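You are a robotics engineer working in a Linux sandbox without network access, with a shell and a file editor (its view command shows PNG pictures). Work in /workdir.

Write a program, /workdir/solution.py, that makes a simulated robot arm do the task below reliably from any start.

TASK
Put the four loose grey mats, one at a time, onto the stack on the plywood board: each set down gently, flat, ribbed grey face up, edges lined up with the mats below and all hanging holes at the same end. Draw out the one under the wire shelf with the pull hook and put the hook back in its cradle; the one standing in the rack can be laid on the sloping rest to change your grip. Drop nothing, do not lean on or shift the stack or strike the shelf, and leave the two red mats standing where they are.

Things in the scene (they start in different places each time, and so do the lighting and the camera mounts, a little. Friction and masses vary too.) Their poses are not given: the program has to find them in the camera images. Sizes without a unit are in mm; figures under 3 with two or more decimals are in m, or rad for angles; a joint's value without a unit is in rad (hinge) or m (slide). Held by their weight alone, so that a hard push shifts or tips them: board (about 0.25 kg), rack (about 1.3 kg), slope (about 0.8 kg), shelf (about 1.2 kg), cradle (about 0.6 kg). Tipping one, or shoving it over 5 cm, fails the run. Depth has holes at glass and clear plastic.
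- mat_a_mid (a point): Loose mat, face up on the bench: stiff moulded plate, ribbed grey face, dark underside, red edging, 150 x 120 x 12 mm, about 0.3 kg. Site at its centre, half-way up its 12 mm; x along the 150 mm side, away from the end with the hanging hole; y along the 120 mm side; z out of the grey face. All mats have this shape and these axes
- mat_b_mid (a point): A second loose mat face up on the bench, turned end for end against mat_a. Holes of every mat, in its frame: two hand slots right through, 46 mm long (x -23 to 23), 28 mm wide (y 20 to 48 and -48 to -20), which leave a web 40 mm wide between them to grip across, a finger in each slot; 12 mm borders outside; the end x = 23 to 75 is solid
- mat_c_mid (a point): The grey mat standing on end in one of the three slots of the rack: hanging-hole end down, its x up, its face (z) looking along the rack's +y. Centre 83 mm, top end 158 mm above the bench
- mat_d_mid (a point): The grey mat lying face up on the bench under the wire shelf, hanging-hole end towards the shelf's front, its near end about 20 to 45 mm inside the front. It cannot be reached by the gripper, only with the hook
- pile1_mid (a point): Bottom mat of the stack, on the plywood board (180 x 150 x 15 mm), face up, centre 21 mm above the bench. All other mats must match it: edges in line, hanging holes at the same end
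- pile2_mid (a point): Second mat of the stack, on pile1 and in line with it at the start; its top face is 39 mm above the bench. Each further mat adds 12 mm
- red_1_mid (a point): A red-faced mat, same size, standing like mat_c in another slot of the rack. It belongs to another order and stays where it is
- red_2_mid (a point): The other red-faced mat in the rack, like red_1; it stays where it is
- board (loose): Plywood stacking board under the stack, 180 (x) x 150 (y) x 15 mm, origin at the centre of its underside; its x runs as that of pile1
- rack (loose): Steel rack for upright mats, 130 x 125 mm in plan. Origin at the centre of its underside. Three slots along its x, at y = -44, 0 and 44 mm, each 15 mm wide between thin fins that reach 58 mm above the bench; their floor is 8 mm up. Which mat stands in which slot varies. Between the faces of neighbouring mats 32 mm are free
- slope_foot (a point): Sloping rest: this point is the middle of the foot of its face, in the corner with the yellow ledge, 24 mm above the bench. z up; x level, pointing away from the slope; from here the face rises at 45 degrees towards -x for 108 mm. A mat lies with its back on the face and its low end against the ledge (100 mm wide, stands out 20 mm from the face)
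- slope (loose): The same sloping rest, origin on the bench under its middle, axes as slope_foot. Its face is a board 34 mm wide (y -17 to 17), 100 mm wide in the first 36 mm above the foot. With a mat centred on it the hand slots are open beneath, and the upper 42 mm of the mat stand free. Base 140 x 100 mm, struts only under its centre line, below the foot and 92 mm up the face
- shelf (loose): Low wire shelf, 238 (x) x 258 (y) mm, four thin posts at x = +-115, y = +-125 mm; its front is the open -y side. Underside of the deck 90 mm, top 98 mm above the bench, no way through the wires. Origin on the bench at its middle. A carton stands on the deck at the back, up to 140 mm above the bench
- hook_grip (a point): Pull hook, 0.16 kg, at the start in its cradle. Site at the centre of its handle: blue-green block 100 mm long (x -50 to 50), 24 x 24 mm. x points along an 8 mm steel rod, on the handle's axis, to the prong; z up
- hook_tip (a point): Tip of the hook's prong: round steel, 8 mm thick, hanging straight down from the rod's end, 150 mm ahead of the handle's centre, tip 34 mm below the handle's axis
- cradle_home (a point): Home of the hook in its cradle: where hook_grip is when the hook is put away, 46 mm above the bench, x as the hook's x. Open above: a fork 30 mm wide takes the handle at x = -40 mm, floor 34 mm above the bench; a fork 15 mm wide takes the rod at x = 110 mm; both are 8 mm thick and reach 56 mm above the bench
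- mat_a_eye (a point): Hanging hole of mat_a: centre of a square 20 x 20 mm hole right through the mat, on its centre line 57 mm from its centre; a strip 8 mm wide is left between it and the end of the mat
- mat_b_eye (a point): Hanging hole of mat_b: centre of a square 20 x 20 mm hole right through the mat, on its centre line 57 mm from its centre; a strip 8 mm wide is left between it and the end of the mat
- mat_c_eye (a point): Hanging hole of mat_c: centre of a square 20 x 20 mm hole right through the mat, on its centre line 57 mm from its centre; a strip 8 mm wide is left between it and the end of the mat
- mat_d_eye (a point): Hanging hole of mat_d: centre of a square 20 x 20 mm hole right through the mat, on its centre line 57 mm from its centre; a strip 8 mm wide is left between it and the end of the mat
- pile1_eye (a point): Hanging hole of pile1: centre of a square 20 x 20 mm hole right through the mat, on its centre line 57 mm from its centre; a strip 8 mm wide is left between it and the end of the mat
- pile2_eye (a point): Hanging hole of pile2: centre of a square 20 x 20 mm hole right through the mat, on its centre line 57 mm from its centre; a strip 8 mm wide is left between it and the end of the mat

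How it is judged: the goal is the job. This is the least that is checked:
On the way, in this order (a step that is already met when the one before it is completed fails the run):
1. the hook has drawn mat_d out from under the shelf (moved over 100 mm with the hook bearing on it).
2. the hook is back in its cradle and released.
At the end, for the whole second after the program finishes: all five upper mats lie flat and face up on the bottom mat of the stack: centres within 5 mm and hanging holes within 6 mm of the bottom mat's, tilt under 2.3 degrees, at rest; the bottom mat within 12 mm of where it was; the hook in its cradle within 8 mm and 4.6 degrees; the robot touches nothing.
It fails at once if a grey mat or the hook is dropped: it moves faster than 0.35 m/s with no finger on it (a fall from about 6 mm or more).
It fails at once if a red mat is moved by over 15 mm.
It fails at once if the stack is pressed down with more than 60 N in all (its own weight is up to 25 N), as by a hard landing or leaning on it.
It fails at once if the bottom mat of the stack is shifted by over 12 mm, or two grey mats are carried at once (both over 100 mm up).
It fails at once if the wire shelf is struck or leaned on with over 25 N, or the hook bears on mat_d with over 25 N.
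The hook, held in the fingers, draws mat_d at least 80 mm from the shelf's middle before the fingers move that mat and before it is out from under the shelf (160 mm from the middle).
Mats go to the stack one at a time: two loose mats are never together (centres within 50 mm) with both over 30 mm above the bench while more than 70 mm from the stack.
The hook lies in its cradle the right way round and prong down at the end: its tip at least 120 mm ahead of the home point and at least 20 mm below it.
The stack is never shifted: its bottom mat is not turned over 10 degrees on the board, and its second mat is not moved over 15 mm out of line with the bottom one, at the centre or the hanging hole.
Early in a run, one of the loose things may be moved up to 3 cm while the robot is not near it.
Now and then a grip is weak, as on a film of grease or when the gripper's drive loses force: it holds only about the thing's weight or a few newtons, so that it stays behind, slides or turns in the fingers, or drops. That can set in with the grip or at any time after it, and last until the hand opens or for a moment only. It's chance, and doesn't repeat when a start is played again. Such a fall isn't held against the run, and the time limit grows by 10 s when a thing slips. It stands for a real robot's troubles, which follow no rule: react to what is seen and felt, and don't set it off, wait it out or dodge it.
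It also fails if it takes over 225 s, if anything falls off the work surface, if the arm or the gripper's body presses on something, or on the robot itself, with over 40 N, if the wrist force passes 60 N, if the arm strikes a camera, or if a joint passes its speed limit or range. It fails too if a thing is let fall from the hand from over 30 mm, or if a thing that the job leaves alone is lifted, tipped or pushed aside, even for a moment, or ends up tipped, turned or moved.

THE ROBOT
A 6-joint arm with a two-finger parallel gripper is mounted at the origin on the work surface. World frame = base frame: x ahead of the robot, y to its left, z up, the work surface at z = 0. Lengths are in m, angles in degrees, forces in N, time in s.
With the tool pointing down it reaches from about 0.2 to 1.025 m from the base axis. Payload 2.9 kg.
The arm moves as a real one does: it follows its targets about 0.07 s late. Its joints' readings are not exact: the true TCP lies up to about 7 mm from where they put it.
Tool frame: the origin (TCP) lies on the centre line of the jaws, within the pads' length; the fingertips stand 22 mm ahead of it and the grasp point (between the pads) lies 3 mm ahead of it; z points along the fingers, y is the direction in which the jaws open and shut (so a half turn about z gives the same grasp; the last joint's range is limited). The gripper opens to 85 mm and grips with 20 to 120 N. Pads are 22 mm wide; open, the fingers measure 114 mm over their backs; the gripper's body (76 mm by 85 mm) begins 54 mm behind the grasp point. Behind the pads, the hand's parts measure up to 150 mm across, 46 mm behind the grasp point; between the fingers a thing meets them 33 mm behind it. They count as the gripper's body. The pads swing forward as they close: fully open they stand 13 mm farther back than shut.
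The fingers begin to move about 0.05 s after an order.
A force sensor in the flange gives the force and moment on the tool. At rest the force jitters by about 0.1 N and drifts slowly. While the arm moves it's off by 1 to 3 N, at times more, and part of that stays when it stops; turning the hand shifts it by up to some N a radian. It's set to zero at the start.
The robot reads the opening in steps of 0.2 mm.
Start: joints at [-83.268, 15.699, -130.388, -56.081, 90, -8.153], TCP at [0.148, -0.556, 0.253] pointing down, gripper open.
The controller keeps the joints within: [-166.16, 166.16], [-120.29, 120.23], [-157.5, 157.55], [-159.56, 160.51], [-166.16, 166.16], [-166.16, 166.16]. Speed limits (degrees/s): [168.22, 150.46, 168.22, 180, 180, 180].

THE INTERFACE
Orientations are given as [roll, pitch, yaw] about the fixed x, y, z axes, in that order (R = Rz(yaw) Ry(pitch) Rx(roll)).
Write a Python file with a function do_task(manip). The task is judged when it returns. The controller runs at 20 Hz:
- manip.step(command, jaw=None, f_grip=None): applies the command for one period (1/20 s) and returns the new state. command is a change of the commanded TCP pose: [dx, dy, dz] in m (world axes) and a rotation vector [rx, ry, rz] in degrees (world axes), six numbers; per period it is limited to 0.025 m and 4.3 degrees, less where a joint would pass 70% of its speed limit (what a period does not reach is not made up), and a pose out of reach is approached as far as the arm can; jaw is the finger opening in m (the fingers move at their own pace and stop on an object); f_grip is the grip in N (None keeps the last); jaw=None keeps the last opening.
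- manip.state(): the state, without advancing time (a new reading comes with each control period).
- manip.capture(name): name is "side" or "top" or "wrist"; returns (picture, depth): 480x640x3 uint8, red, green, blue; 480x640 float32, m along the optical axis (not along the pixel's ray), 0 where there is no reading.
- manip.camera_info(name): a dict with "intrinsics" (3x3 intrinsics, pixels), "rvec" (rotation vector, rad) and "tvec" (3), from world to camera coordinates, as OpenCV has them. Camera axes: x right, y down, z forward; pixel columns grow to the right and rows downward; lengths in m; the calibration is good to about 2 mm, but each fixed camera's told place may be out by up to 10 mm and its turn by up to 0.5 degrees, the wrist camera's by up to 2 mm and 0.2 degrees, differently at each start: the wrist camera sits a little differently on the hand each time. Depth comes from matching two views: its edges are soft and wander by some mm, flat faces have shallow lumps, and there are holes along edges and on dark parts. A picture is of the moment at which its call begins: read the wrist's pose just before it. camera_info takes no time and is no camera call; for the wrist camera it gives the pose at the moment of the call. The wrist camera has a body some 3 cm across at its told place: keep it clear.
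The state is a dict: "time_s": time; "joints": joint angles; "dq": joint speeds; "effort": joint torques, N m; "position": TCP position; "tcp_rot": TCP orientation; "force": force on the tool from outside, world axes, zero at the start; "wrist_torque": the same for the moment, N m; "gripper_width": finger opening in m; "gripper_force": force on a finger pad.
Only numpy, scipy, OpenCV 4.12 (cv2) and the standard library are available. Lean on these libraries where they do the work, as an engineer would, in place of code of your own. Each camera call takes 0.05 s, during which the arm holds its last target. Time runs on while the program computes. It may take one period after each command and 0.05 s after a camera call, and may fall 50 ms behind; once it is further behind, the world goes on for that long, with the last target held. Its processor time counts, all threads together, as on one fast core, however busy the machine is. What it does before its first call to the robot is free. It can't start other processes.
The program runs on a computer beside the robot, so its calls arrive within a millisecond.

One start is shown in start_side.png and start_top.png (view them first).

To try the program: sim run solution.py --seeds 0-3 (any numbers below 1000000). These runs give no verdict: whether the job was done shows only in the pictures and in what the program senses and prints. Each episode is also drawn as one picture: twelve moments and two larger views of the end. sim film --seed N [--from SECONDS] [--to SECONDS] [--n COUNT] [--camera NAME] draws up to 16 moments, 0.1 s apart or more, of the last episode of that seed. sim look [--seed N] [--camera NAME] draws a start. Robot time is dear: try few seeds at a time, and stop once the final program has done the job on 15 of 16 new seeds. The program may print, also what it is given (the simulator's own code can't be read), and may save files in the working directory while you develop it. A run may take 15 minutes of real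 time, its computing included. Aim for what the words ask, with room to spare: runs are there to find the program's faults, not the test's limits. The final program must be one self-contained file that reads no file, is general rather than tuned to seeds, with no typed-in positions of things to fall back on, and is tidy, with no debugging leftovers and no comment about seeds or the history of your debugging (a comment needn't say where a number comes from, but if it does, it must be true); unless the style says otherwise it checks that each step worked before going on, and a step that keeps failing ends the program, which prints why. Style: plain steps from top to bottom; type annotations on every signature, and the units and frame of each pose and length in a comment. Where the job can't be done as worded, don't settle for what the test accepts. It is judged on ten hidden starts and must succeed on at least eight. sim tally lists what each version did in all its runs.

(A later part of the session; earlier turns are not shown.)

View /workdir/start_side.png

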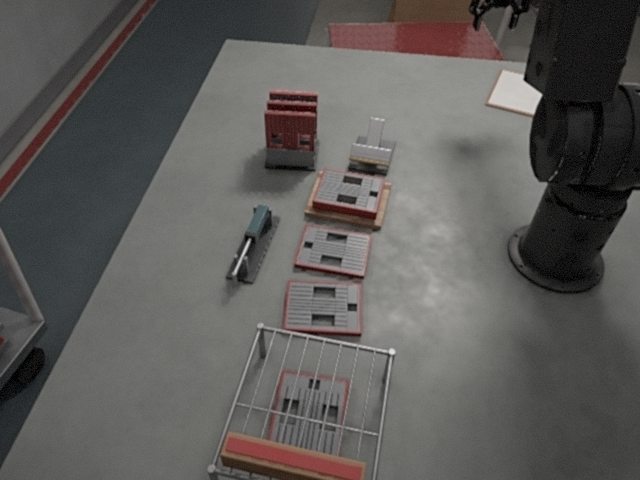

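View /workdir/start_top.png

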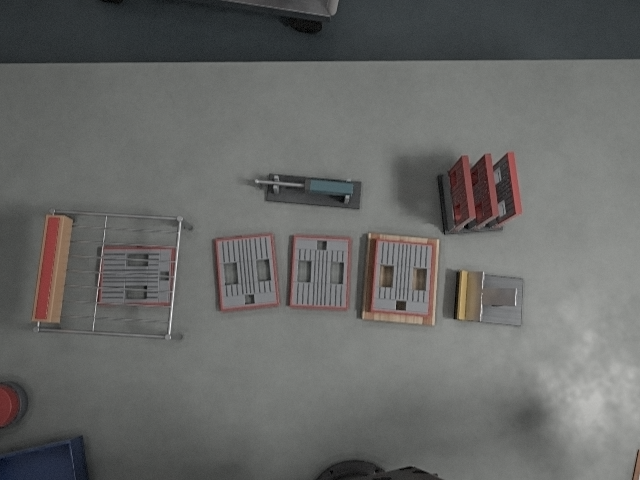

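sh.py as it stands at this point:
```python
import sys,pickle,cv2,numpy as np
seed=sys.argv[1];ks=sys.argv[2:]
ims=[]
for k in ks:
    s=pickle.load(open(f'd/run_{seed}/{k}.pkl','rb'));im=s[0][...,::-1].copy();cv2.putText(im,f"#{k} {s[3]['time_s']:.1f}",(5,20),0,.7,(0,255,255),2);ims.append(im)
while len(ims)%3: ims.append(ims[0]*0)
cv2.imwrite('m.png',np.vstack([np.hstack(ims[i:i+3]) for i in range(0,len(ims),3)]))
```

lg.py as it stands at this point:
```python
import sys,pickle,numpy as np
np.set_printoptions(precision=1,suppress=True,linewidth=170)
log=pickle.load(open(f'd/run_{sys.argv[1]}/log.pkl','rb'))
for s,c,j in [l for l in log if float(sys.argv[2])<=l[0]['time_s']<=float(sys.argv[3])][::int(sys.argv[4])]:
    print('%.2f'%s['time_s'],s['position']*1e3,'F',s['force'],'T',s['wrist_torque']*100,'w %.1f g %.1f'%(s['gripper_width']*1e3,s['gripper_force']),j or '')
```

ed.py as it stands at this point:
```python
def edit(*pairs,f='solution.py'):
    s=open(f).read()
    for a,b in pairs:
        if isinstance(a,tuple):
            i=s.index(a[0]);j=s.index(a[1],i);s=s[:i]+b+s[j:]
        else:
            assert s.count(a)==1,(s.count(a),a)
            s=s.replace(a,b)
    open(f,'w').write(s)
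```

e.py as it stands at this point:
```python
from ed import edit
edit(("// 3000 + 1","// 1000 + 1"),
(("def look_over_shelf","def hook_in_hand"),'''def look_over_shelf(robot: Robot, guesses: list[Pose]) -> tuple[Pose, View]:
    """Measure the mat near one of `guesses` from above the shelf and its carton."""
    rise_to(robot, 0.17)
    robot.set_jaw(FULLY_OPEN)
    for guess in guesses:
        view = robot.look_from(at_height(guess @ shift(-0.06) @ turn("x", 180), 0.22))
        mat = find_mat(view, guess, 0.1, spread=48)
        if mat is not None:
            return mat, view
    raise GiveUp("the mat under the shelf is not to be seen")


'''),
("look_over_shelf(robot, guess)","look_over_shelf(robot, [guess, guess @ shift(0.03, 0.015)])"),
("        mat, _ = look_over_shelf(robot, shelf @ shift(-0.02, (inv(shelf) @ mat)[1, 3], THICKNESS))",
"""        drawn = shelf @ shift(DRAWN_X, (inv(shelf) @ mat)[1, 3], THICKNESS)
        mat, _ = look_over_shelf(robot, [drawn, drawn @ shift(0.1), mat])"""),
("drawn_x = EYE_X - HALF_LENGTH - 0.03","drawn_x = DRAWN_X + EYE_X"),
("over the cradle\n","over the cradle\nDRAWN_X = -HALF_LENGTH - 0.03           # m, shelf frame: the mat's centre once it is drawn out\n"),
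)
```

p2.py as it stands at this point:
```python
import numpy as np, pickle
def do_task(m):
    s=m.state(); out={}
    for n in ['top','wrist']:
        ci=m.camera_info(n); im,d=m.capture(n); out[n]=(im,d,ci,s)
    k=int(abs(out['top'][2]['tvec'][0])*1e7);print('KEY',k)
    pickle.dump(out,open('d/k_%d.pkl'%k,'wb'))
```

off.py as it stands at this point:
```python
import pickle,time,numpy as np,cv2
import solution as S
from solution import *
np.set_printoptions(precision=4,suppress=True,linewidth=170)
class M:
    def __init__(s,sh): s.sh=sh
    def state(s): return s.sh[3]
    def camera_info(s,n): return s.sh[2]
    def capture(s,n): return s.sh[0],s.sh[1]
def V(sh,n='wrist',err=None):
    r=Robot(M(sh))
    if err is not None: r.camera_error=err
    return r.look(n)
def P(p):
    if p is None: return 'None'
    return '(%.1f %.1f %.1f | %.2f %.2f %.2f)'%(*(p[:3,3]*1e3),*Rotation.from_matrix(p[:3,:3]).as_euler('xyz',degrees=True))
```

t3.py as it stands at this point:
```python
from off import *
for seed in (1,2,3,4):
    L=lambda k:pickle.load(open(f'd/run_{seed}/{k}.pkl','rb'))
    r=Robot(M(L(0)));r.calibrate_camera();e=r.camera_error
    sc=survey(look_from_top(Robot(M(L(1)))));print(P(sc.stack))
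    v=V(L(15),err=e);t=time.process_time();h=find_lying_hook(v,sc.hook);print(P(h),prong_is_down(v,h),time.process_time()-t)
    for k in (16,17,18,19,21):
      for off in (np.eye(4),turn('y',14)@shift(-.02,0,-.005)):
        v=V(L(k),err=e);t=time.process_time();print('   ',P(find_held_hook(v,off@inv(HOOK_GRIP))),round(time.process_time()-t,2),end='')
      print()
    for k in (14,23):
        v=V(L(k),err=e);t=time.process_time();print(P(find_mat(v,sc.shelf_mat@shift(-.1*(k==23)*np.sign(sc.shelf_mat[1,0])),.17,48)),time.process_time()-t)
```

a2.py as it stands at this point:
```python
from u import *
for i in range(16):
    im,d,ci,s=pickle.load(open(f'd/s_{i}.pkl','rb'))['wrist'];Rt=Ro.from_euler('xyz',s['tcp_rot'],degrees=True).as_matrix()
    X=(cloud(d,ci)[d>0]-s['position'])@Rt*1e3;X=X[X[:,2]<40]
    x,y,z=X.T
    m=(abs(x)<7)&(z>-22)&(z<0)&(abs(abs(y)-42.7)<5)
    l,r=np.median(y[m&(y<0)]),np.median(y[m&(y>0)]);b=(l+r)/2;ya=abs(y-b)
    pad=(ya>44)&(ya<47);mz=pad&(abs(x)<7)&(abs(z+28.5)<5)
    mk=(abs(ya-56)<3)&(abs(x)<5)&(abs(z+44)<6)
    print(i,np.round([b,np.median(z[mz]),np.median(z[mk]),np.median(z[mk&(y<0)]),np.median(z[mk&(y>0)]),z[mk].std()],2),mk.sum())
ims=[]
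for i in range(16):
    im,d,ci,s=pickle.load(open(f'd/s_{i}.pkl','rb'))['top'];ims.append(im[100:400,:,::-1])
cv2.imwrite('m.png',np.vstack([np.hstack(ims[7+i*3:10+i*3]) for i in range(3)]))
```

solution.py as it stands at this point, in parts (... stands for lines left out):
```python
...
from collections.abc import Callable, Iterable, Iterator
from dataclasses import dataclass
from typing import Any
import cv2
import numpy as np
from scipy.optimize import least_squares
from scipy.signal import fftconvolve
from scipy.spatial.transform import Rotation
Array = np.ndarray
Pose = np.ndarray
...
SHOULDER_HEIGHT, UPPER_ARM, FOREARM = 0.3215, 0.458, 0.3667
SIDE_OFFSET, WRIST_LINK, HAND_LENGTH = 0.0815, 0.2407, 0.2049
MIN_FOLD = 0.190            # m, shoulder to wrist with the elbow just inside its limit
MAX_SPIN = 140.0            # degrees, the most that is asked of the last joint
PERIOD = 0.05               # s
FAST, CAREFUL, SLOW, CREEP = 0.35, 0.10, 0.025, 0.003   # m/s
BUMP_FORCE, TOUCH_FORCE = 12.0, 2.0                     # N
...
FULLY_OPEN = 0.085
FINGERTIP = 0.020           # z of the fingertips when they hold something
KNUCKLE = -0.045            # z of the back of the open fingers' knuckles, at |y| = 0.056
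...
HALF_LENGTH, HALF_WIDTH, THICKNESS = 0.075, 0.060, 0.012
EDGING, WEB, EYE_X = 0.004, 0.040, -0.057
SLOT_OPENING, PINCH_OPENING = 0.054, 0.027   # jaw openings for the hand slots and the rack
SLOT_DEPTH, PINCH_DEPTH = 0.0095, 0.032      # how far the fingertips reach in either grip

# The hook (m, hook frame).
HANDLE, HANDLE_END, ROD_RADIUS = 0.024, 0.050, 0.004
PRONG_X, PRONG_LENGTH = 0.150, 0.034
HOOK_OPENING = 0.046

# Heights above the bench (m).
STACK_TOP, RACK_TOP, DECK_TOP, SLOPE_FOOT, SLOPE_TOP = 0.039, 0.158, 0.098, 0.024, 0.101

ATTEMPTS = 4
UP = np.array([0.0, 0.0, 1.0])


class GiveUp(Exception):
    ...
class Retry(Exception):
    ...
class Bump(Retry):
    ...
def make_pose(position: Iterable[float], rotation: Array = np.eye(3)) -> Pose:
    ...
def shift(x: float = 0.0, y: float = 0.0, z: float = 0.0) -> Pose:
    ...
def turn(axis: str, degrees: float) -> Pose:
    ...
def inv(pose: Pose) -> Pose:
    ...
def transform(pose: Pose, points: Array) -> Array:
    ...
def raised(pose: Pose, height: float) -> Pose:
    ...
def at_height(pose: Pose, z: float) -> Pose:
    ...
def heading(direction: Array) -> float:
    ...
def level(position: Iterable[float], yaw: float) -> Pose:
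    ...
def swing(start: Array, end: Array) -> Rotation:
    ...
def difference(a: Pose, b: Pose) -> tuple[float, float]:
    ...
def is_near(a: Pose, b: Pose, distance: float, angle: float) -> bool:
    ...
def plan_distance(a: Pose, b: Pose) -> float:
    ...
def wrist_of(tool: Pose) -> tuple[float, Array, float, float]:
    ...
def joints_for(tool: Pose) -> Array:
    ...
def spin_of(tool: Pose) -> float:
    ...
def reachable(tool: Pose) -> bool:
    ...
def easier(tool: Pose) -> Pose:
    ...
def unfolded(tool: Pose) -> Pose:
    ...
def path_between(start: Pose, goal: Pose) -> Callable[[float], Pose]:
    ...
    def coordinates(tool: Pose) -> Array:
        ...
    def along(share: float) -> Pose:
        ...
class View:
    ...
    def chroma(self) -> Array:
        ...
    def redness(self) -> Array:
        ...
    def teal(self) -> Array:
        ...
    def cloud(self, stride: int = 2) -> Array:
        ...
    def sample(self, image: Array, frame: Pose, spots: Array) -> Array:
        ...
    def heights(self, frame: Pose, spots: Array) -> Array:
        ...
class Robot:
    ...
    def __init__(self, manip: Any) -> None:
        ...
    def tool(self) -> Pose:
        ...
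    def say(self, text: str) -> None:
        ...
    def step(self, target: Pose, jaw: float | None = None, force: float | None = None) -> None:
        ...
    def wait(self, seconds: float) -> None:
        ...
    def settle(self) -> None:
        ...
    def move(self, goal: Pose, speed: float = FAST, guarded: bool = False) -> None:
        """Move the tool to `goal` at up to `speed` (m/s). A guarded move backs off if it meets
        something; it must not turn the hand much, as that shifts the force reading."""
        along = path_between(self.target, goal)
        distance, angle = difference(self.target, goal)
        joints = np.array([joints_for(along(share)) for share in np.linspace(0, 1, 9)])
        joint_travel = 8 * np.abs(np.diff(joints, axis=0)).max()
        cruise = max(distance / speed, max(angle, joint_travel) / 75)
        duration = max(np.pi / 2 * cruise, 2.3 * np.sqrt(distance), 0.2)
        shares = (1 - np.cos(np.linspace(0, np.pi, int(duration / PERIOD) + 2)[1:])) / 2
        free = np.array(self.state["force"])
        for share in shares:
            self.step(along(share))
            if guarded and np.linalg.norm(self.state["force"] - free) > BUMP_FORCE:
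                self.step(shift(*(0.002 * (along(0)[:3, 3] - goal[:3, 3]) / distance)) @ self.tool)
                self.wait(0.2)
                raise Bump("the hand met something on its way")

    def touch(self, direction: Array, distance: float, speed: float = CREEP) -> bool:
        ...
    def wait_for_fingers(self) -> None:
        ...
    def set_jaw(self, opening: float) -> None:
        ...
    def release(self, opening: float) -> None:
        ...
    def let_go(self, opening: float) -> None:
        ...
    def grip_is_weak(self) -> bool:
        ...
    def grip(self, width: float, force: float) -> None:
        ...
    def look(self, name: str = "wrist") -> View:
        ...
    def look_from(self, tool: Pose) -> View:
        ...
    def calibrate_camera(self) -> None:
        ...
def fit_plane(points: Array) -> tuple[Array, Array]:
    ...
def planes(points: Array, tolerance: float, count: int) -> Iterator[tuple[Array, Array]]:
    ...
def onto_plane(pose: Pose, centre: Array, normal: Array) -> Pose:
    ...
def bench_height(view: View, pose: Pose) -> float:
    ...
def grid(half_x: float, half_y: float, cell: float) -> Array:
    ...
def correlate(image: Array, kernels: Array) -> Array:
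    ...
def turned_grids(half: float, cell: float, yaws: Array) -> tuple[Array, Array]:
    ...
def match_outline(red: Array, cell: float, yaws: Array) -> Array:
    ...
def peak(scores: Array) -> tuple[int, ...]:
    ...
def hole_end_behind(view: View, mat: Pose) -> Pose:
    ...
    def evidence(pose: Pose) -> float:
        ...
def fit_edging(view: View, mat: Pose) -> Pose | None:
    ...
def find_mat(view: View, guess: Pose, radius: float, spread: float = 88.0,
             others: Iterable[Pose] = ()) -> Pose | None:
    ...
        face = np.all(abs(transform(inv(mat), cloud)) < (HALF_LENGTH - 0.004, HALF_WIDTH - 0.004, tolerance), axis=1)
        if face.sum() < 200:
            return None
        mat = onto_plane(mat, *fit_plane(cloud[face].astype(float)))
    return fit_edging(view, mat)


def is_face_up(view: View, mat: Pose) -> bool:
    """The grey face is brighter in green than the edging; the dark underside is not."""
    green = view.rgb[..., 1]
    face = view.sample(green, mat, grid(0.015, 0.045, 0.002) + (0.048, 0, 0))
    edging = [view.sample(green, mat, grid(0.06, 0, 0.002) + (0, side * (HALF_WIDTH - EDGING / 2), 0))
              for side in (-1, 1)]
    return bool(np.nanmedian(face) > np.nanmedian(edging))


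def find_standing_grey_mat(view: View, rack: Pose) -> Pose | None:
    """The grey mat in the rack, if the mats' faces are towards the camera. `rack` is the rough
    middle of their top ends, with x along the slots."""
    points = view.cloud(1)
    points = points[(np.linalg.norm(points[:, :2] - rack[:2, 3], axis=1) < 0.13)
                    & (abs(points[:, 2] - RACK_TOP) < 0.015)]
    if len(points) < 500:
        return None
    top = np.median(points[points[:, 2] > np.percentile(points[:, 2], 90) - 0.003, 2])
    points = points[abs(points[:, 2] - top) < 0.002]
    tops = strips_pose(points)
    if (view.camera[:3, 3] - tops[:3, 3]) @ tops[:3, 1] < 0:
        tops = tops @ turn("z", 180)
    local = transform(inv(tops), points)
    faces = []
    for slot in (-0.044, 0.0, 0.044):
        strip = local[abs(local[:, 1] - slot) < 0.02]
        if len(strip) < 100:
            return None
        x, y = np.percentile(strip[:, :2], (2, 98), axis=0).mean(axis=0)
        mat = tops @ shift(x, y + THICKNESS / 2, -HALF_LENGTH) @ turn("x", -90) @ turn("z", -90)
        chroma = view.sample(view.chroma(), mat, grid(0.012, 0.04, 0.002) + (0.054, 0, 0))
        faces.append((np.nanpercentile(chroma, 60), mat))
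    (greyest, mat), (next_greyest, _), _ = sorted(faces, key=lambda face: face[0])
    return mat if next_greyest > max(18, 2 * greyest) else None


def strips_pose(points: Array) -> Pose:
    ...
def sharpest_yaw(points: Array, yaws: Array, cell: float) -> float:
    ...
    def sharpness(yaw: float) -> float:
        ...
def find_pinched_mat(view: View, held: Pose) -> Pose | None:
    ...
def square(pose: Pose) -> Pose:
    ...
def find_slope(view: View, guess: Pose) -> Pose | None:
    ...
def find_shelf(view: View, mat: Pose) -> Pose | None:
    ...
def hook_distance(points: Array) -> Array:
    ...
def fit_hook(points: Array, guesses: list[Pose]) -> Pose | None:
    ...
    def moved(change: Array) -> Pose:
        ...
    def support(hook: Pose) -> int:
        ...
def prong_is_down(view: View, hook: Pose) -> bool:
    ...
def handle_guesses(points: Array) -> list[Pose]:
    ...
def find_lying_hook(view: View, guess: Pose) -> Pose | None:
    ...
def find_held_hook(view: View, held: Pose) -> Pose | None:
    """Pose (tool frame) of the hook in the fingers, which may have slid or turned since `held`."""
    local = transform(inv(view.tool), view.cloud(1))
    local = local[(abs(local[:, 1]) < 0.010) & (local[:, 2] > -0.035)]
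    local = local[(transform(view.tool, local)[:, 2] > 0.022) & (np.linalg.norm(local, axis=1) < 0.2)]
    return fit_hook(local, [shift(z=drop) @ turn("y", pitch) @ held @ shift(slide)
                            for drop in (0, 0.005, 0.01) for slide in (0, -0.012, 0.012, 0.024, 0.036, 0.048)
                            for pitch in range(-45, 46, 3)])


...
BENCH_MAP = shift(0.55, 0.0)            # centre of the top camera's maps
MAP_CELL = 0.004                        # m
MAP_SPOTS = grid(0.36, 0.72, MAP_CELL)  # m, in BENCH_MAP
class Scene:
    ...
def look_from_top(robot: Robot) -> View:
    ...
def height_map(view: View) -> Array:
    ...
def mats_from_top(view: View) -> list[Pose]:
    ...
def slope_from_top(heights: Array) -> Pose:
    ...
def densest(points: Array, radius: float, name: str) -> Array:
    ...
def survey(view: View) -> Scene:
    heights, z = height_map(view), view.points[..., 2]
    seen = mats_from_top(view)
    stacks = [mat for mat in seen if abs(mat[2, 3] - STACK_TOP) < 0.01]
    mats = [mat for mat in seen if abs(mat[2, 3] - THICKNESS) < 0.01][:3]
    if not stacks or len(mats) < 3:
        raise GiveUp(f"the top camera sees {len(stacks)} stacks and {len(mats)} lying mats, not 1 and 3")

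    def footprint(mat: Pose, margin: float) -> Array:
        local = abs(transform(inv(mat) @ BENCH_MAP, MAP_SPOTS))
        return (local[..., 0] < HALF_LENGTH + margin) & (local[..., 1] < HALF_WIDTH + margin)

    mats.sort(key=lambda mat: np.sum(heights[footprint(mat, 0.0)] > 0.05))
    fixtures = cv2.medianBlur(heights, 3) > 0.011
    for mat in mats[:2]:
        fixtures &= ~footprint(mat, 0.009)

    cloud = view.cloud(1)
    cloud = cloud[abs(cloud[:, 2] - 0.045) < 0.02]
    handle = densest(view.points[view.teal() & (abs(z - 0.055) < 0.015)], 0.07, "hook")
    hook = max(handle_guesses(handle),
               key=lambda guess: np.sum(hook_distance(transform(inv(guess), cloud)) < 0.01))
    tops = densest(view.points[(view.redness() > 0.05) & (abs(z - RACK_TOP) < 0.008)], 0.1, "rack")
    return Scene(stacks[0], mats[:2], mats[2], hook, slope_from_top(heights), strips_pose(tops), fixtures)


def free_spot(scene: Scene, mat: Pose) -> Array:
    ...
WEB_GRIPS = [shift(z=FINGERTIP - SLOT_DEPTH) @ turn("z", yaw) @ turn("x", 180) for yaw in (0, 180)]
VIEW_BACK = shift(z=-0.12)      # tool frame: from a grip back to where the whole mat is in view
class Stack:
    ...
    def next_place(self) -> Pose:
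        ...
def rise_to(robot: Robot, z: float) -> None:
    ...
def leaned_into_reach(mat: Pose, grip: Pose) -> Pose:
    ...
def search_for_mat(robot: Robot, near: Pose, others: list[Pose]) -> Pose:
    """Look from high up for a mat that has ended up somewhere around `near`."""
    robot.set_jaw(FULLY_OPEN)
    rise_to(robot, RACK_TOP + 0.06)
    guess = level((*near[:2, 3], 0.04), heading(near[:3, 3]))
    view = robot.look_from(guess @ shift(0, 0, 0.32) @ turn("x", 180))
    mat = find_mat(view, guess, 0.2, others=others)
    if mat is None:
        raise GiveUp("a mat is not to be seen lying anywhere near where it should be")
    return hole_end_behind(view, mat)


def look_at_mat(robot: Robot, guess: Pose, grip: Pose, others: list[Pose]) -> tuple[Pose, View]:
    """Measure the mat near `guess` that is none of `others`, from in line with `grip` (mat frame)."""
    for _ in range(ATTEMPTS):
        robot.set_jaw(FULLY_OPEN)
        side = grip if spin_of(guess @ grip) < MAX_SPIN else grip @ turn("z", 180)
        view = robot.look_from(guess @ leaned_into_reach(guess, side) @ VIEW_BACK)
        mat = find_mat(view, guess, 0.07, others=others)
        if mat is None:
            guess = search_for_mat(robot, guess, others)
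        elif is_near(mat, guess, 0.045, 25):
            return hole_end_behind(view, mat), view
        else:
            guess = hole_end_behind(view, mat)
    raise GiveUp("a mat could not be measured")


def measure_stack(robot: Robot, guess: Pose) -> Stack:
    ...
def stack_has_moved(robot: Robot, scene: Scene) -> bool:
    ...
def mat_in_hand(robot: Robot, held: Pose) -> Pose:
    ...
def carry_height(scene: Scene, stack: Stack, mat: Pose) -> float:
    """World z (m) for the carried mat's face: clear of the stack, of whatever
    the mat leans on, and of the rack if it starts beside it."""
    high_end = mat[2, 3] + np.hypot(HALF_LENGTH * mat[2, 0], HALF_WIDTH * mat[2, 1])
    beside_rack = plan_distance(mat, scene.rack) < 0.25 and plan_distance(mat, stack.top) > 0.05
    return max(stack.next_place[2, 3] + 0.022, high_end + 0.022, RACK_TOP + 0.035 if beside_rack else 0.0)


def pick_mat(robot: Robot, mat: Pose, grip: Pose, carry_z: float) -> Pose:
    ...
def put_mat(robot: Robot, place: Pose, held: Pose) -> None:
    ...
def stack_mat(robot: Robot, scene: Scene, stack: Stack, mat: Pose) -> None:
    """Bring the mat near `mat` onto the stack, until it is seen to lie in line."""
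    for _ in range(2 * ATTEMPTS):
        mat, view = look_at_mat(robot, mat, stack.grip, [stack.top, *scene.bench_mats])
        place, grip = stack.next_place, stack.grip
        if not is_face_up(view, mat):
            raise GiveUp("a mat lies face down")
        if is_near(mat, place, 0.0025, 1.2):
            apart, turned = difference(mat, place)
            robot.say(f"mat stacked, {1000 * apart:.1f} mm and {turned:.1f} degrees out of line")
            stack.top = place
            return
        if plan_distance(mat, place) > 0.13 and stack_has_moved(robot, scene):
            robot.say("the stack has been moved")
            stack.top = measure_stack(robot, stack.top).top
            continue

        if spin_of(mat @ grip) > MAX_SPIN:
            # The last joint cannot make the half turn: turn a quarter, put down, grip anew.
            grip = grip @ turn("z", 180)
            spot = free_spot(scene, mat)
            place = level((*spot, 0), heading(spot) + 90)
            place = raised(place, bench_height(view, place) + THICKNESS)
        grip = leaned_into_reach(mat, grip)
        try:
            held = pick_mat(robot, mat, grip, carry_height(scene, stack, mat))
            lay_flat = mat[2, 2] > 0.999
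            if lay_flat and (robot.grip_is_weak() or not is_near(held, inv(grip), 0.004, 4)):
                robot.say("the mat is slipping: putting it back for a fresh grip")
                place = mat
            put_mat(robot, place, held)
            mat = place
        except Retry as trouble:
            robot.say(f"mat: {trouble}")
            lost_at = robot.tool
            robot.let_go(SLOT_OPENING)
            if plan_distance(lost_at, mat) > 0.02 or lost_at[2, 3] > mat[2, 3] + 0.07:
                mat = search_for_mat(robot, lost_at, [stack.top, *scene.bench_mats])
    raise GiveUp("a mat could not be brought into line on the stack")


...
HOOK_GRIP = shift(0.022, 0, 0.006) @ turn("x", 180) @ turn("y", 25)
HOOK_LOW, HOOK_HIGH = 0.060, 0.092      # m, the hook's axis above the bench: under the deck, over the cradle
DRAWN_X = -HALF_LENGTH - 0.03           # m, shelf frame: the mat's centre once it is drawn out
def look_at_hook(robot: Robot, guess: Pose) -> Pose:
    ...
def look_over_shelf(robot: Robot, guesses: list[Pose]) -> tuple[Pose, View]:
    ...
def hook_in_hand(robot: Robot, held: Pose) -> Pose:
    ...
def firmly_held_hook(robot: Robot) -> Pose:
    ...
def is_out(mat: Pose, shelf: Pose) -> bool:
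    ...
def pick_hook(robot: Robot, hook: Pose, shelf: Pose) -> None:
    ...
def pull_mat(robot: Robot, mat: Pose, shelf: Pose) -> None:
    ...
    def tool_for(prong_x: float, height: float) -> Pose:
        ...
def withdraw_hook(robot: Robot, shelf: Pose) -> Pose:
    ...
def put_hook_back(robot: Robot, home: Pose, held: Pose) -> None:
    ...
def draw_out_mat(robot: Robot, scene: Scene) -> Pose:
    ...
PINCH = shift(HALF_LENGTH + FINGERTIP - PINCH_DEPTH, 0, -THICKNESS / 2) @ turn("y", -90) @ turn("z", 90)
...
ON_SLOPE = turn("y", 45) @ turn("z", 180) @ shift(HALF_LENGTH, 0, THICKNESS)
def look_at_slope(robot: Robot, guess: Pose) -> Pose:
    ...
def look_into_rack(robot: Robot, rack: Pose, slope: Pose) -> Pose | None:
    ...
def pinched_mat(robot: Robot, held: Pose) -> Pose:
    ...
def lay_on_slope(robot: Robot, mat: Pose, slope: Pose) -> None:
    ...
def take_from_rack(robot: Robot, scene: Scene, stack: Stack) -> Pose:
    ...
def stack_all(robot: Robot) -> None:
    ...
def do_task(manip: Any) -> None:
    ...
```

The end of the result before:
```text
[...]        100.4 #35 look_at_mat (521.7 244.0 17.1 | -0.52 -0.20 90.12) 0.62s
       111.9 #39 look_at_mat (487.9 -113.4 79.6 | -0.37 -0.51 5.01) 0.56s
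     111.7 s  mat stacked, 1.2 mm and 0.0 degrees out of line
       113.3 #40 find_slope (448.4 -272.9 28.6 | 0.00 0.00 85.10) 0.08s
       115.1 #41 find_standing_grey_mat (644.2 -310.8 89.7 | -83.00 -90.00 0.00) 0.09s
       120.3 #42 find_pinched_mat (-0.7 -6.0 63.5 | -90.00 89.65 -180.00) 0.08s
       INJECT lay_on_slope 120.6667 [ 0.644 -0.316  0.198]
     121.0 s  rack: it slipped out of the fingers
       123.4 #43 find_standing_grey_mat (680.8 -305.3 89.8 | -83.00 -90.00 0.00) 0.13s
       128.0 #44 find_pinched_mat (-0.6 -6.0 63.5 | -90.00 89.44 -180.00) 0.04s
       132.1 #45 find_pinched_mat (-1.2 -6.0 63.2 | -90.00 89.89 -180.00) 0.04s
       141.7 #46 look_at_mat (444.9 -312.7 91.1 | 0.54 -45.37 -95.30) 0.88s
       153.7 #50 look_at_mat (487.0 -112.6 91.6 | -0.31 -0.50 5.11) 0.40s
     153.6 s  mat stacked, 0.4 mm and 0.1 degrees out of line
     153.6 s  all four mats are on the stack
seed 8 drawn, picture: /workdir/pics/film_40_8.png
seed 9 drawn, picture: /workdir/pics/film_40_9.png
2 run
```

```bash
cd /workdir; python3 sh.py 7 25 26 27 6 45 46; python3 lg.py 7 71.9 81 8; sim film --seed 7 --from 71 --to 84 --n 16 --camera side
```

View /workdir/m.png

```text
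71.90 [462.7 206.3  47.2] F [-5.3 -1.5 -2.6] T [-38.5  10.6  12.9] w 23.0 g 59.4 
72.30 [461.7 167.6  47.9] F [-4.9 -2.8 -0.8] T [-25.9  13.6  14.1] w 25.0 g 0.2 
72.70 [460.3 129.5  47.9] F [-5.3 -0.4  4.7] T [28.   5.4 12.4] w 21.8 g 59.9 
73.10 [459.1  96.4  47.9] F [-5.4 -0.9  4.2] T [32.1  4.9 12.5] w 21.8 g 59.8 
73.50 [458.3  73.2  47.8] F [-5.4 -0.8  5.1] T [31.9  4.9 12.1] w 21.8 g 59.9 
73.90 [458.   63.3  47.8] F [-5.3 -1.5  4.9] T [32.7  4.6 12.6] w 21.8 g 59.9 
74.30 [458.3  65.7  48.6] F [-5.4 -3.  -2.7] T [-51.2   9.   12.5] w 21.8 g 59.2 
74.70 [456.7  69.1  54.8] F [-5.1 -2.8 -2.9] T [-51.9  10.1  13.5] w 21.8 g 59.2 
75.10 [458.6  69.   72. ] F [-5.  -2.7 -2.7] T [-50.8   7.8  11.8] w 21.8 g 59.2 
75.50 [458.5  69.1  71.9] F [-5.3 -2.7 -2.6] T [-51.    8.7  12.1] w 21.8 g 59.2 
76.03 [458.5  69.1  71.9] F [-5.  -3.1 -2.8] T [-50.4   9.5  12.3] w 21.8 g 59.2 
76.62 [457.9  69.2  70.8] F [-4.9 -3.1 -2.7] T [-52.4   8.7  11.9] w 21.8 g 59.2 
77.02 [456.5  69.5  68.3] F [-4.7 -2.9 -2.5] T [-50.3   8.1  12.2] w 21.8 g 59.2 
77.42 [456.3  69.6  66. ] F [-5.1 -3.  -2.2] T [-49.6   8.9  11.3] w 21.8 g 59.2 
77.82 [457.7  69.2  63.4] F [-5.3 -3.1 -2.4] T [-51.5   9.9  12.5] w 21.8 g 59.2 
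78.22 [458.   69.2  60.5] F [-5.2 -3.  -1.9] T [-50.5   8.6  13.1] w 21.8 g 59.2 
78.62 [458.   69.2  57.5] F [-5.  -3.  -2.1] T [-50.6   8.7  12.1] w 21.8 g 59.2 
79.02 [458.   69.4  54.6] F [-5.3 -3.  -2.5] T [-50.4   8.7  12.3] w 21.8 g 59.2 
79.42 [458.   69.4  51.6] F [-5.1 -3.3 -2.2] T [-51.    9.7  12.5] w 21.8 g 59.2 
79.82 [458.   69.4  48.6] F [-5.  -2.6 -2.2] T [-50.2   8.1  11.3] w 21.8 g 59.2 
80.22 [458.2  69.4  47.7] F [-4.9 -2.9 -0.1] T [-33.8   9.5  11.7] w 45.9 g 0.0 
80.62 [459.5  64.7  60.2] F [-4.5 -3.4 -1.6] T [-34.5   7.9  11.6] w 46.1 g 0.0 
picture: /workdir/pics/part_1_7.png
```

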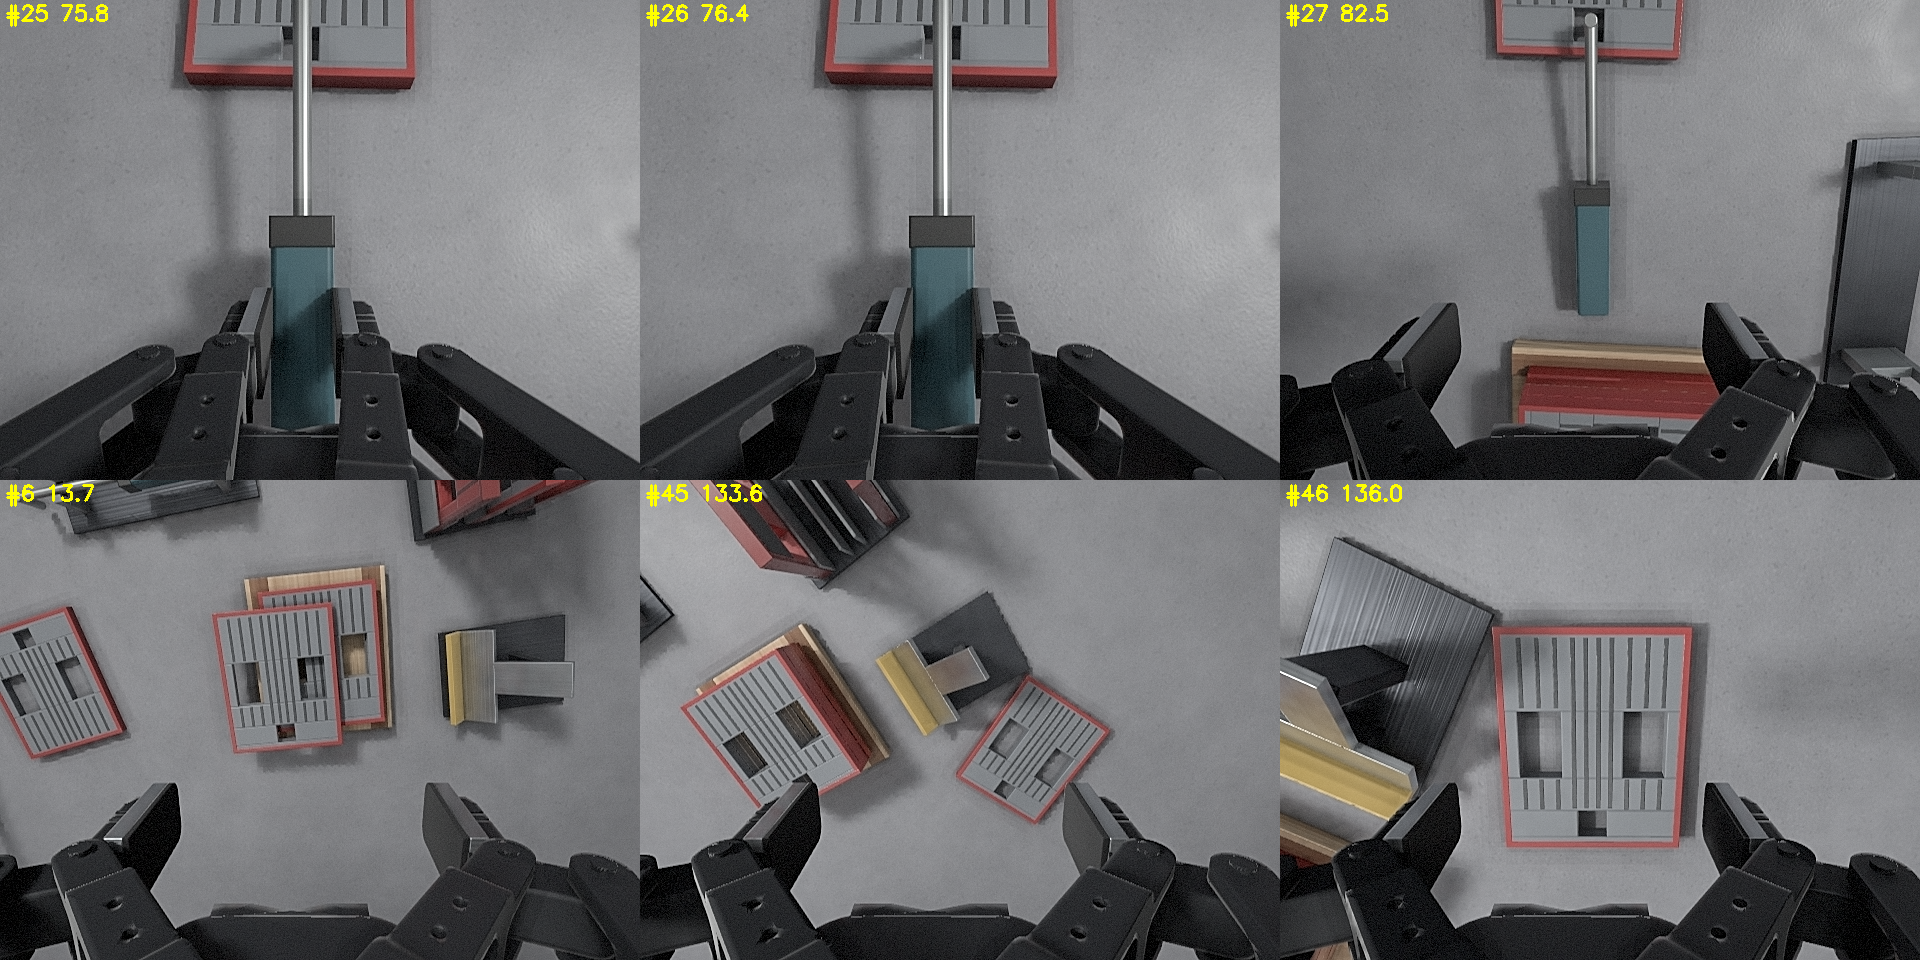

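```bash
cd /workdir; cat > e.py <<'E'
from ed import edit
edit((("    return fit_hook(local, [shift(z=drop)","\n\n\n# ----"),'''    return fit_hook(local, [turn("y", pitch) @ held @ shift(slide, 0, -drop)
                            for pitch in range(-45, 46, 3)
                            for slide in np.arange(-0.012, 0.05, 0.012)
                            for drop in np.arange(0, 0.021, 0.005)])'''),
("local)[:, 2] > 0.022)","local)[:, 2] > 0.02)"),
(("def is_face_up","def find_standing"),'''def is_face_up(view: View, mat: Pose) -> bool:
    """The grey face is nearly as bright as the edging is red; the underside is far darker."""
    red = view.rgb[..., 0]
    face = view.sample(red, mat, grid(0.015, 0.045, 0.002) + (0.048, 0, 0))
    edging = [view.sample(red, mat, grid(0.06, 0, 0.002) + (0, side * (HALF_WIDTH - EDGING / 2), 0))
              for side in (-1, 1)]
    return bool(np.nanpercentile(face, 70) > 0.55 * np.nanmedian(edging))


'''),
(("    guess = level((*near[:2, 3], 0.04)","def look_at_mat"),'''    for out, aside in ((0, 0), (-0.12, 0), (0, -0.2), (0, 0.2), (0.15, 0)):
        guess = level((*near[:2, 3], 0.04), heading(near[:3, 3])) @ shift(out, aside)
        view = robot.look_from(guess @ shift(z=0.32) @ turn("x", 180))
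        mat = find_mat(view, guess, 0.2, others=others)
        if mat is not None:
            mat = hole_end_behind(view, mat)
            if not is_face_up(view, mat):
                raise GiveUp("a mat has fallen face down")
            return mat
    raise GiveUp("a mat is not to be seen lying anywhere near where it should be")


'''),
('''        if not is_face_up(view, mat):
            raise GiveUp("a mat lies face down")
''',''),
('''    the mat leans on, and of the rack if it starts beside it."""''','''    the mat leans on, and of the rack and the slope if it starts on their side."""'''),
('''    beside_rack = plan_distance(mat, scene.rack) < 0.25 and plan_distance(mat, stack.top) > 0.05
    return max(stack.next_place[2, 3] + 0.022, high_end + 0.022, RACK_TOP + 0.035 if beside_rack else 0.0)''',
'''    height = max(stack.next_place[2, 3], high_end) + 0.022
    if min(plan_distance(mat, scene.rack), plan_distance(mat, scene.slope)) < plan_distance(mat, stack.top):
        return max(height, RACK_TOP + 0.035)
    return height'''),
("mats = [mat for mat in seen if abs(mat[2, 3] - THICKNESS)","mats = [at_height(mat, THICKNESS) for mat in seen if abs(mat[2, 3] - THICKNESS)"),
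("STACK_TOP, RACK_TOP, DECK_TOP, SLOPE_FOOT, SLOPE_TOP = 0.039, 0.158, 0.098, 0.024, 0.101","STACK_TOP, RACK_TOP, DECK_TOP, SLOPE_FOOT = 0.039, 0.158, 0.098, 0.024"),
("                self.step(shift(*(0.002 * (along(0)[:3, 3] - goal[:3, 3]) / distance)) @ self.tool)",
"                back = (along(0)[:3, 3] - goal[:3, 3]) / max(distance, 0.002)\n                self.step(shift(*(0.002 * back)) @ self.tool)"),
)
E
python3 e.py
sim run p2.py --seeds 16-55 | awk '/^seed .*ran/{s=$2;sub(":","",s)} /KEY/{print "mv d/k_"$2".pkl d/s_"s".pkl"}' | sh
cat > t3.py <<'E'
from off import *
import glob
for seed,ks in ((6,(25,26)),(7,(25,26))):
    L=lambda k:pickle.load(open(f'd/run_{seed}/{k}.pkl','rb'))
    for k in ks: t=time.process_time();print(P(find_held_hook(V(L(k)),inv(HOOK_GRIP))),time.process_time()-t)
for seed in (6,7,8,9):
  for k in (2,3,6,7,11,46):
    view=V(pickle.load(open(f'd/run_{seed}/{k}.pkl','rb')));g=view.tool@shift(z=.13 if k!=6 else .32)@turn('x',180);mat=find_mat(view,g,.08)
    if mat is None: continue
    mat=hole_end_behind(view,mat);red = view.rgb[..., 0]
    face = view.sample(red, mat, grid(0.015, 0.045, 0.002) + (0.048, 0, 0))
    edging = [view.sample(red, mat, grid(0.06, 0, 0.002) + (0, side * (HALF_WIDTH - EDGING / 2), 0)) for side in (-1, 1)]
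    print('%.2f'%(np.nanpercentile(face, 70)/np.nanmedian(edging)),end=' ')
print()
for i in range(56):
    o=pickle.load(open(f'd/s_{i}.pkl','rb'))
    r=Robot(M(o['wrist']));r.calibrate_camera()
    try: sc=survey(look_from_top(Robot(M(o['top']))))
    except GiveUp as e: print(i,e);continue
    f=lambda p:'(%4.0f %4.0f %4.0f)'%(p[0,3]*1e3,p[1,3]*1e3,heading(p[:3,0]))
    print(i,(r.camera_error[1:]*1e3).round(1),*map(f,[sc.stack,*sorted(sc.bench_mats,key=lambda m:m[1,3]),sc.shelf_mat,sc.hook,sc.slope,sc.rack]))
E
python3 t3.py
```

```text
(-14.3 -0.7 22.4 | 178.58 -19.29 0.82) 0.9185925799999999
(-14.3 -1.5 22.4 | 178.10 -19.20 1.33) 0.9652292489999996
(-15.2 -2.4 22.9 | 179.77 -19.23 0.24) 0.8899817320000003
(-15.5 -2.5 22.8 | 179.69 -19.16 0.33) 1.009458672
0.82 0.86 0.88 0.81 0.83 0.88 0.86 0.85 0.93 0.85 0.85 0.84 0.84 0.88 0.92 0.84 0.86 0.90 0.87 0.85 0.93 0.85 0.86 1.06 
0 [ 0.1 -0.1] ( 481 -115  -10) ( 499   52  180) ( 495  207  -10) ( 521  457   90) ( 688   15   81) ( 446 -268   90) ( 635 -287    3)
1 [-1.9  0. ] ( 462  -90   10) ( 481   63    5) ( 455  215  180) ( 496  456   95) ( 658   44   82) ( 446 -248   80) ( 619 -250   -1)
2 [-0.3  0.2] ( 458 -114   -5) ( 479   53 -175) ( 471  212    5) ( 505  463   95) ( 662   39   80) ( 446 -256   90) ( 628 -274    5)
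3 [-0.4 -0.6] ( 448 -114    0) ( 467   57    0) ( 488  214 -175) ( 512  456   90) ( 676   70  103) ( 446 -280   90) ( 627 -282   -3)
4 [-0.5  1.7] ( 485 -107  -10) ( 493   56 -170) ( 499  210    5) ( 510  444   90) ( 650   15   99) ( 430 -280   90) ( 626 -260    1)
5 [-0.1  0.8] ( 480 -101   -5) ( 480   54  180) ( 496  213   10) ( 489  439   90) ( 665   37   79) ( 418 -280  100) ( 618 -266    4)
6 [ 0.1 -1. ] ( 464 -106   -5) ( 440   64  175) ( 485  217   10) ( 499  458   95) ( 643   27   90) ( 426 -252   90) ( 624 -255   -4)
7 [-1.2  0.3] ( 464  -99   -5) ( 451   53    0) ( 463  210 -175) ( 459  453   90) ( 663   -1   96) ( 418 -248   90) ( 632 -276    3)
8 [-1.4 -0.1] ( 457 -100    5) ( 456   50  180) ( 491  206   -5) ( 512  460   90) ( 660   56   86) ( 426 -288   90) ( 633 -259   -3)
9 [ 0.3 -0.3] ( 492 -107    5) ( 479   59    5) ( 509  218 -175) ( 531  455   90) ( 681   31   93) ( 458 -268   80) ( 640 -268    6)
10 [-1.8  1.4] ( 490 -121   -5) ( 492   48    5) ( 493  207 -175) ( 484  439   90) ( 667   21   81) ( 426 -284   90) ( 636 -282   -3)
11 [-0.   0.8] ( 443 -107  -10) ( 459   57  180) ( 444  214   -5) ( 458  455   90) ( 662   32   82) ( 430 -268  100) ( 625 -248    1)
12 [-0.7 -0.4] ( 449  -95   -5) ( 436   57 -170) ( 463  211   -5) ( 511  439   90) ( 668   46   93) ( 418 -280   90) ( 618 -262    6)
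13 [ 0.4 -0.7] ( 485  -95   -5) ( 459   63  170) ( 491  214    0) ( 480  453   90) ( 669   65   92) ( 434 -260   90) ( 632 -272    6)
14 [ 0.  -0.2] ( 480 -100    5) ( 482   64 -175) ( 460  222    5) ( 456  460   90) ( 650   71   93) ( 438 -232   90) ( 626 -255    2)
15 [-2.4 -0.8] ( 481  -99  -10) ( 493   60  175) ( 447  215   10) ( 475  451   90) ( 666   22   88) ( 430 -268   90) ( 646 -271   -0)
16 [-1.  -0.8] ( 462 -109   -5) ( 445   58  170) ( 492  214    5) ( 498  460   90) ( 635   71   79) ( 434 -276   90) ( 617 -250   -0)
17 [-0.9 -1. ] ( 477 -111   -5) ( 450   63  180) ( 485  213   10) ( 473  451   90) ( 651   22   93) ( 418 -244   90) ( 618 -273    1)
18 [-0.3 -1.2] ( 464 -103   -5) ( 463   57 -175) ( 501  206   10) ( 458  437   90) ( 676   18   80) ( 438 -272  100) ( 635 -281    4)
19 [-1.6  0.5] ( 468  -90   -5) ( 503   63  180) ( 488  219    0) ( 522  461   85) ( 651   47   82) ( 450 -252   90) ( 647 -275    4)
20 [-0.5 -0.6] ( 457 -106    0) ( 480   56  170) ( 445  214  -10) ( 465  460   90) ( 669   62  103) ( 434 -256   90) ( 623 -266    0)
21 the top camera does not see the hook
22 [-0.4  0.9] ( 452 -119    5) ( 471   48  170) ( 448  208   -5) ( 451  448   90) ( 675   37   86) ( 430 -248   90) ( 632 -275   -6)
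23 [-0.4 -1.8] ( 473 -110   -5) ( 464   49    0) ( 459  204 -175) ( 483  456   95) ( 670   66 -107) ( 438 -272   90) ( 629 -290   -0)
24 [-2.   1.1] ( 453 -102    0) ( 480   64  -10) ( 484  220  175) ( 461  447   85) ( 648   79   85) ( 442 -260   90) ( 619 -252    2)
25 the top camera does not see the hook
26 [-1.  -0.5] ( 457 -116    5) ( 464   54    0) ( 447  208 -175) ( 457  443   85) ( 649   59   84) ( 426 -256   90) ( 628 -280    2)
27 [0.6 0.6] ( 481 -106   -5) ( 470   60   10) ( 464  215  175) ( 503  451   85) ( 672   74   92) ( 434 -240   80) ( 635 -256   -7)
28 [-1.4  1.2] ( 480  -90  -10) ( 456   67  180) ( 492  217  -10) ( 494  465  -95) ( 673   77   80) ( 418 -276  100) ( 617 -268   -2)
29 [-0.4 -0.5] ( 448 -107   -5) ( 492   57  180) ( 482  209   10) ( 490  437   90) ( 670   50   83) ( 426 -260   90) ( 645 -248    0)
30 [-0.4  0.8] ( 446 -111    5) ( 449   55 -175) ( 463  210    0) ( 473  457   90) ( 644   74  101) ( 430 -276   80) ( 632 -280   -5)
31 [0.8 0. ] ( 492 -119    0) ( 481   59  175) ( 471  205   -5) ( 503  447   90) ( 650   79   83) ( 414 -268  100) ( 640 -253    3)
32 [-0.8 -0.3] ( 450  -98   -5) ( 461   65   10) ( 467  219  170) ( 493  461   95) ( 656   56   90) ( 438 -248  100) ( 626 -254   -7)
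33 [-0.4  0.6] ( 463 -103   -5) ( 456   55  170) ( 443  215   -5) ( 520  449   90) ( 668   54   82) ( 426 -256   90) ( 628 -268    6)
34 the top camera does not see the hook
35 [-0.1  1.6] ( 457 -113   10) ( 488   49  180) ( 440  203    0) ( 494  435   90) ( 648   52   99) ( 418 -284  100) ( 622 -263   -0)
36 the top camera does not see the hook
37 [-1.1  1.4] ( 483 -107    5) ( 497   54  -10) ( 489  203 -175) ( 509  449   90) ( 661   57   92) ( 426 -276   90) ( 633 -268   -1)
38 [-0.2 -0.3] ( 465 -110    5) ( 450   56  180) ( 465  214    5) ( 507  452   85) ( 661   22   79) ( 426 -280   90) ( 635 -262    2)
39 [0.2 0.4] ( 463 -101   -5) ( 484   64   -5) ( 451  216 -170) ( 490  461   95) ( 674   23  -87) ( 430 -280  100) ( 619 -245   -2)
40 [-1.8  1.6] ( 474 -105  -10) ( 444   51  -10) ( 441  207 -175) ( 476  445   90) ( 653    7   93) ( 422 -272   90) ( 619 -281    0)
41 the top camera does not see the hook
42 the top camera does not see the hook
43 [-0.7 -0.1] ( 472 -117    5) ( 496   61   -5) ( 463  207 -170) ( 477  448   90) ( 645   46   86) ( 430 -260   90) ( 628 -265    2)
44 [-1.8 -1. ] ( 449 -118   10) ( 500   51 -170) ( 487  202   10) ( 498  449   90) ( 685   68   99) ( 426 -276  100) ( 625 -281   -4)
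45 [-0.8  0.8] ( 473 -107    5) ( 483   60 -170) ( 501  211    0) ( 477  448   85) ( 647   79   95) ( 442 -264   90) ( 626 -282    2)
46 [-0.7 -0.1] ( 480 -121    5) ( 488   54  170) ( 480  210  -10) ( 463  440   90) ( 659   35   82) ( 430 -252   90) ( 621 -276   -6)
47 [-0.9  1.6] ( 481  -95   -5) ( 488   64 -175) ( 480  215    5) ( 505  447   90) ( 648    6   88) ( 446 -232   90) ( 626 -255   -0)
48 [-1.8  1.2] ( 463 -107    5) ( 451   51   -5) ( 456  207 -175) ( 486  432   85) ( 685   -4   94) ( 422 -252  100) ( 627 -285    2)
49 [0.1 0.2] ( 458 -111    5) ( 495   51    5) ( 499  205  170) ( 491  443   90) ( 667   33   87) ( 414 -260  100) ( 620 -261   -6)
50 [ 0.4 -0. ] ( 462 -119   10) ( 467   52  170) ( 472  202    0) ( 467  445   90) ( 673   -5  101) ( 430 -248   90) ( 615 -266    1)
51 [-1.2  1.8] ( 486 -105   -5) ( 495   67    5) ( 465  223  175) ( 489  464   95) ( 663   80   82) ( 434 -240   90) ( 628 -250   -4)
52 [-0.8  1.7] ( 476 -107  -10) ( 499   54  -10) ( 504  205  180) ( 500  440   90) ( 662   49   90) ( 438 -268   90) ( 625 -269   -1)
53 [-0.9  1.2] ( 437 -110   10) ( 454   47 -175) ( 447  205    5) ( 493  441   85) ( 676   35   97) ( 446 -264   90) ( 635 -280   -6)
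54 [-1.7  1.3] ( 458 -104    5) ( 475   61   -5) ( 492  212 -170) ( 475  453   90) ( 656   46   84) ( 418 -280  100) ( 639 -255   -5)
55 [-1.1 -1.1] ( 475  -98   -5) ( 455   59   -5) ( 440  216  180) ( 512  457   90) ( 676   66   82) ( 434 -272   90) ( 619 -269   -7)
```

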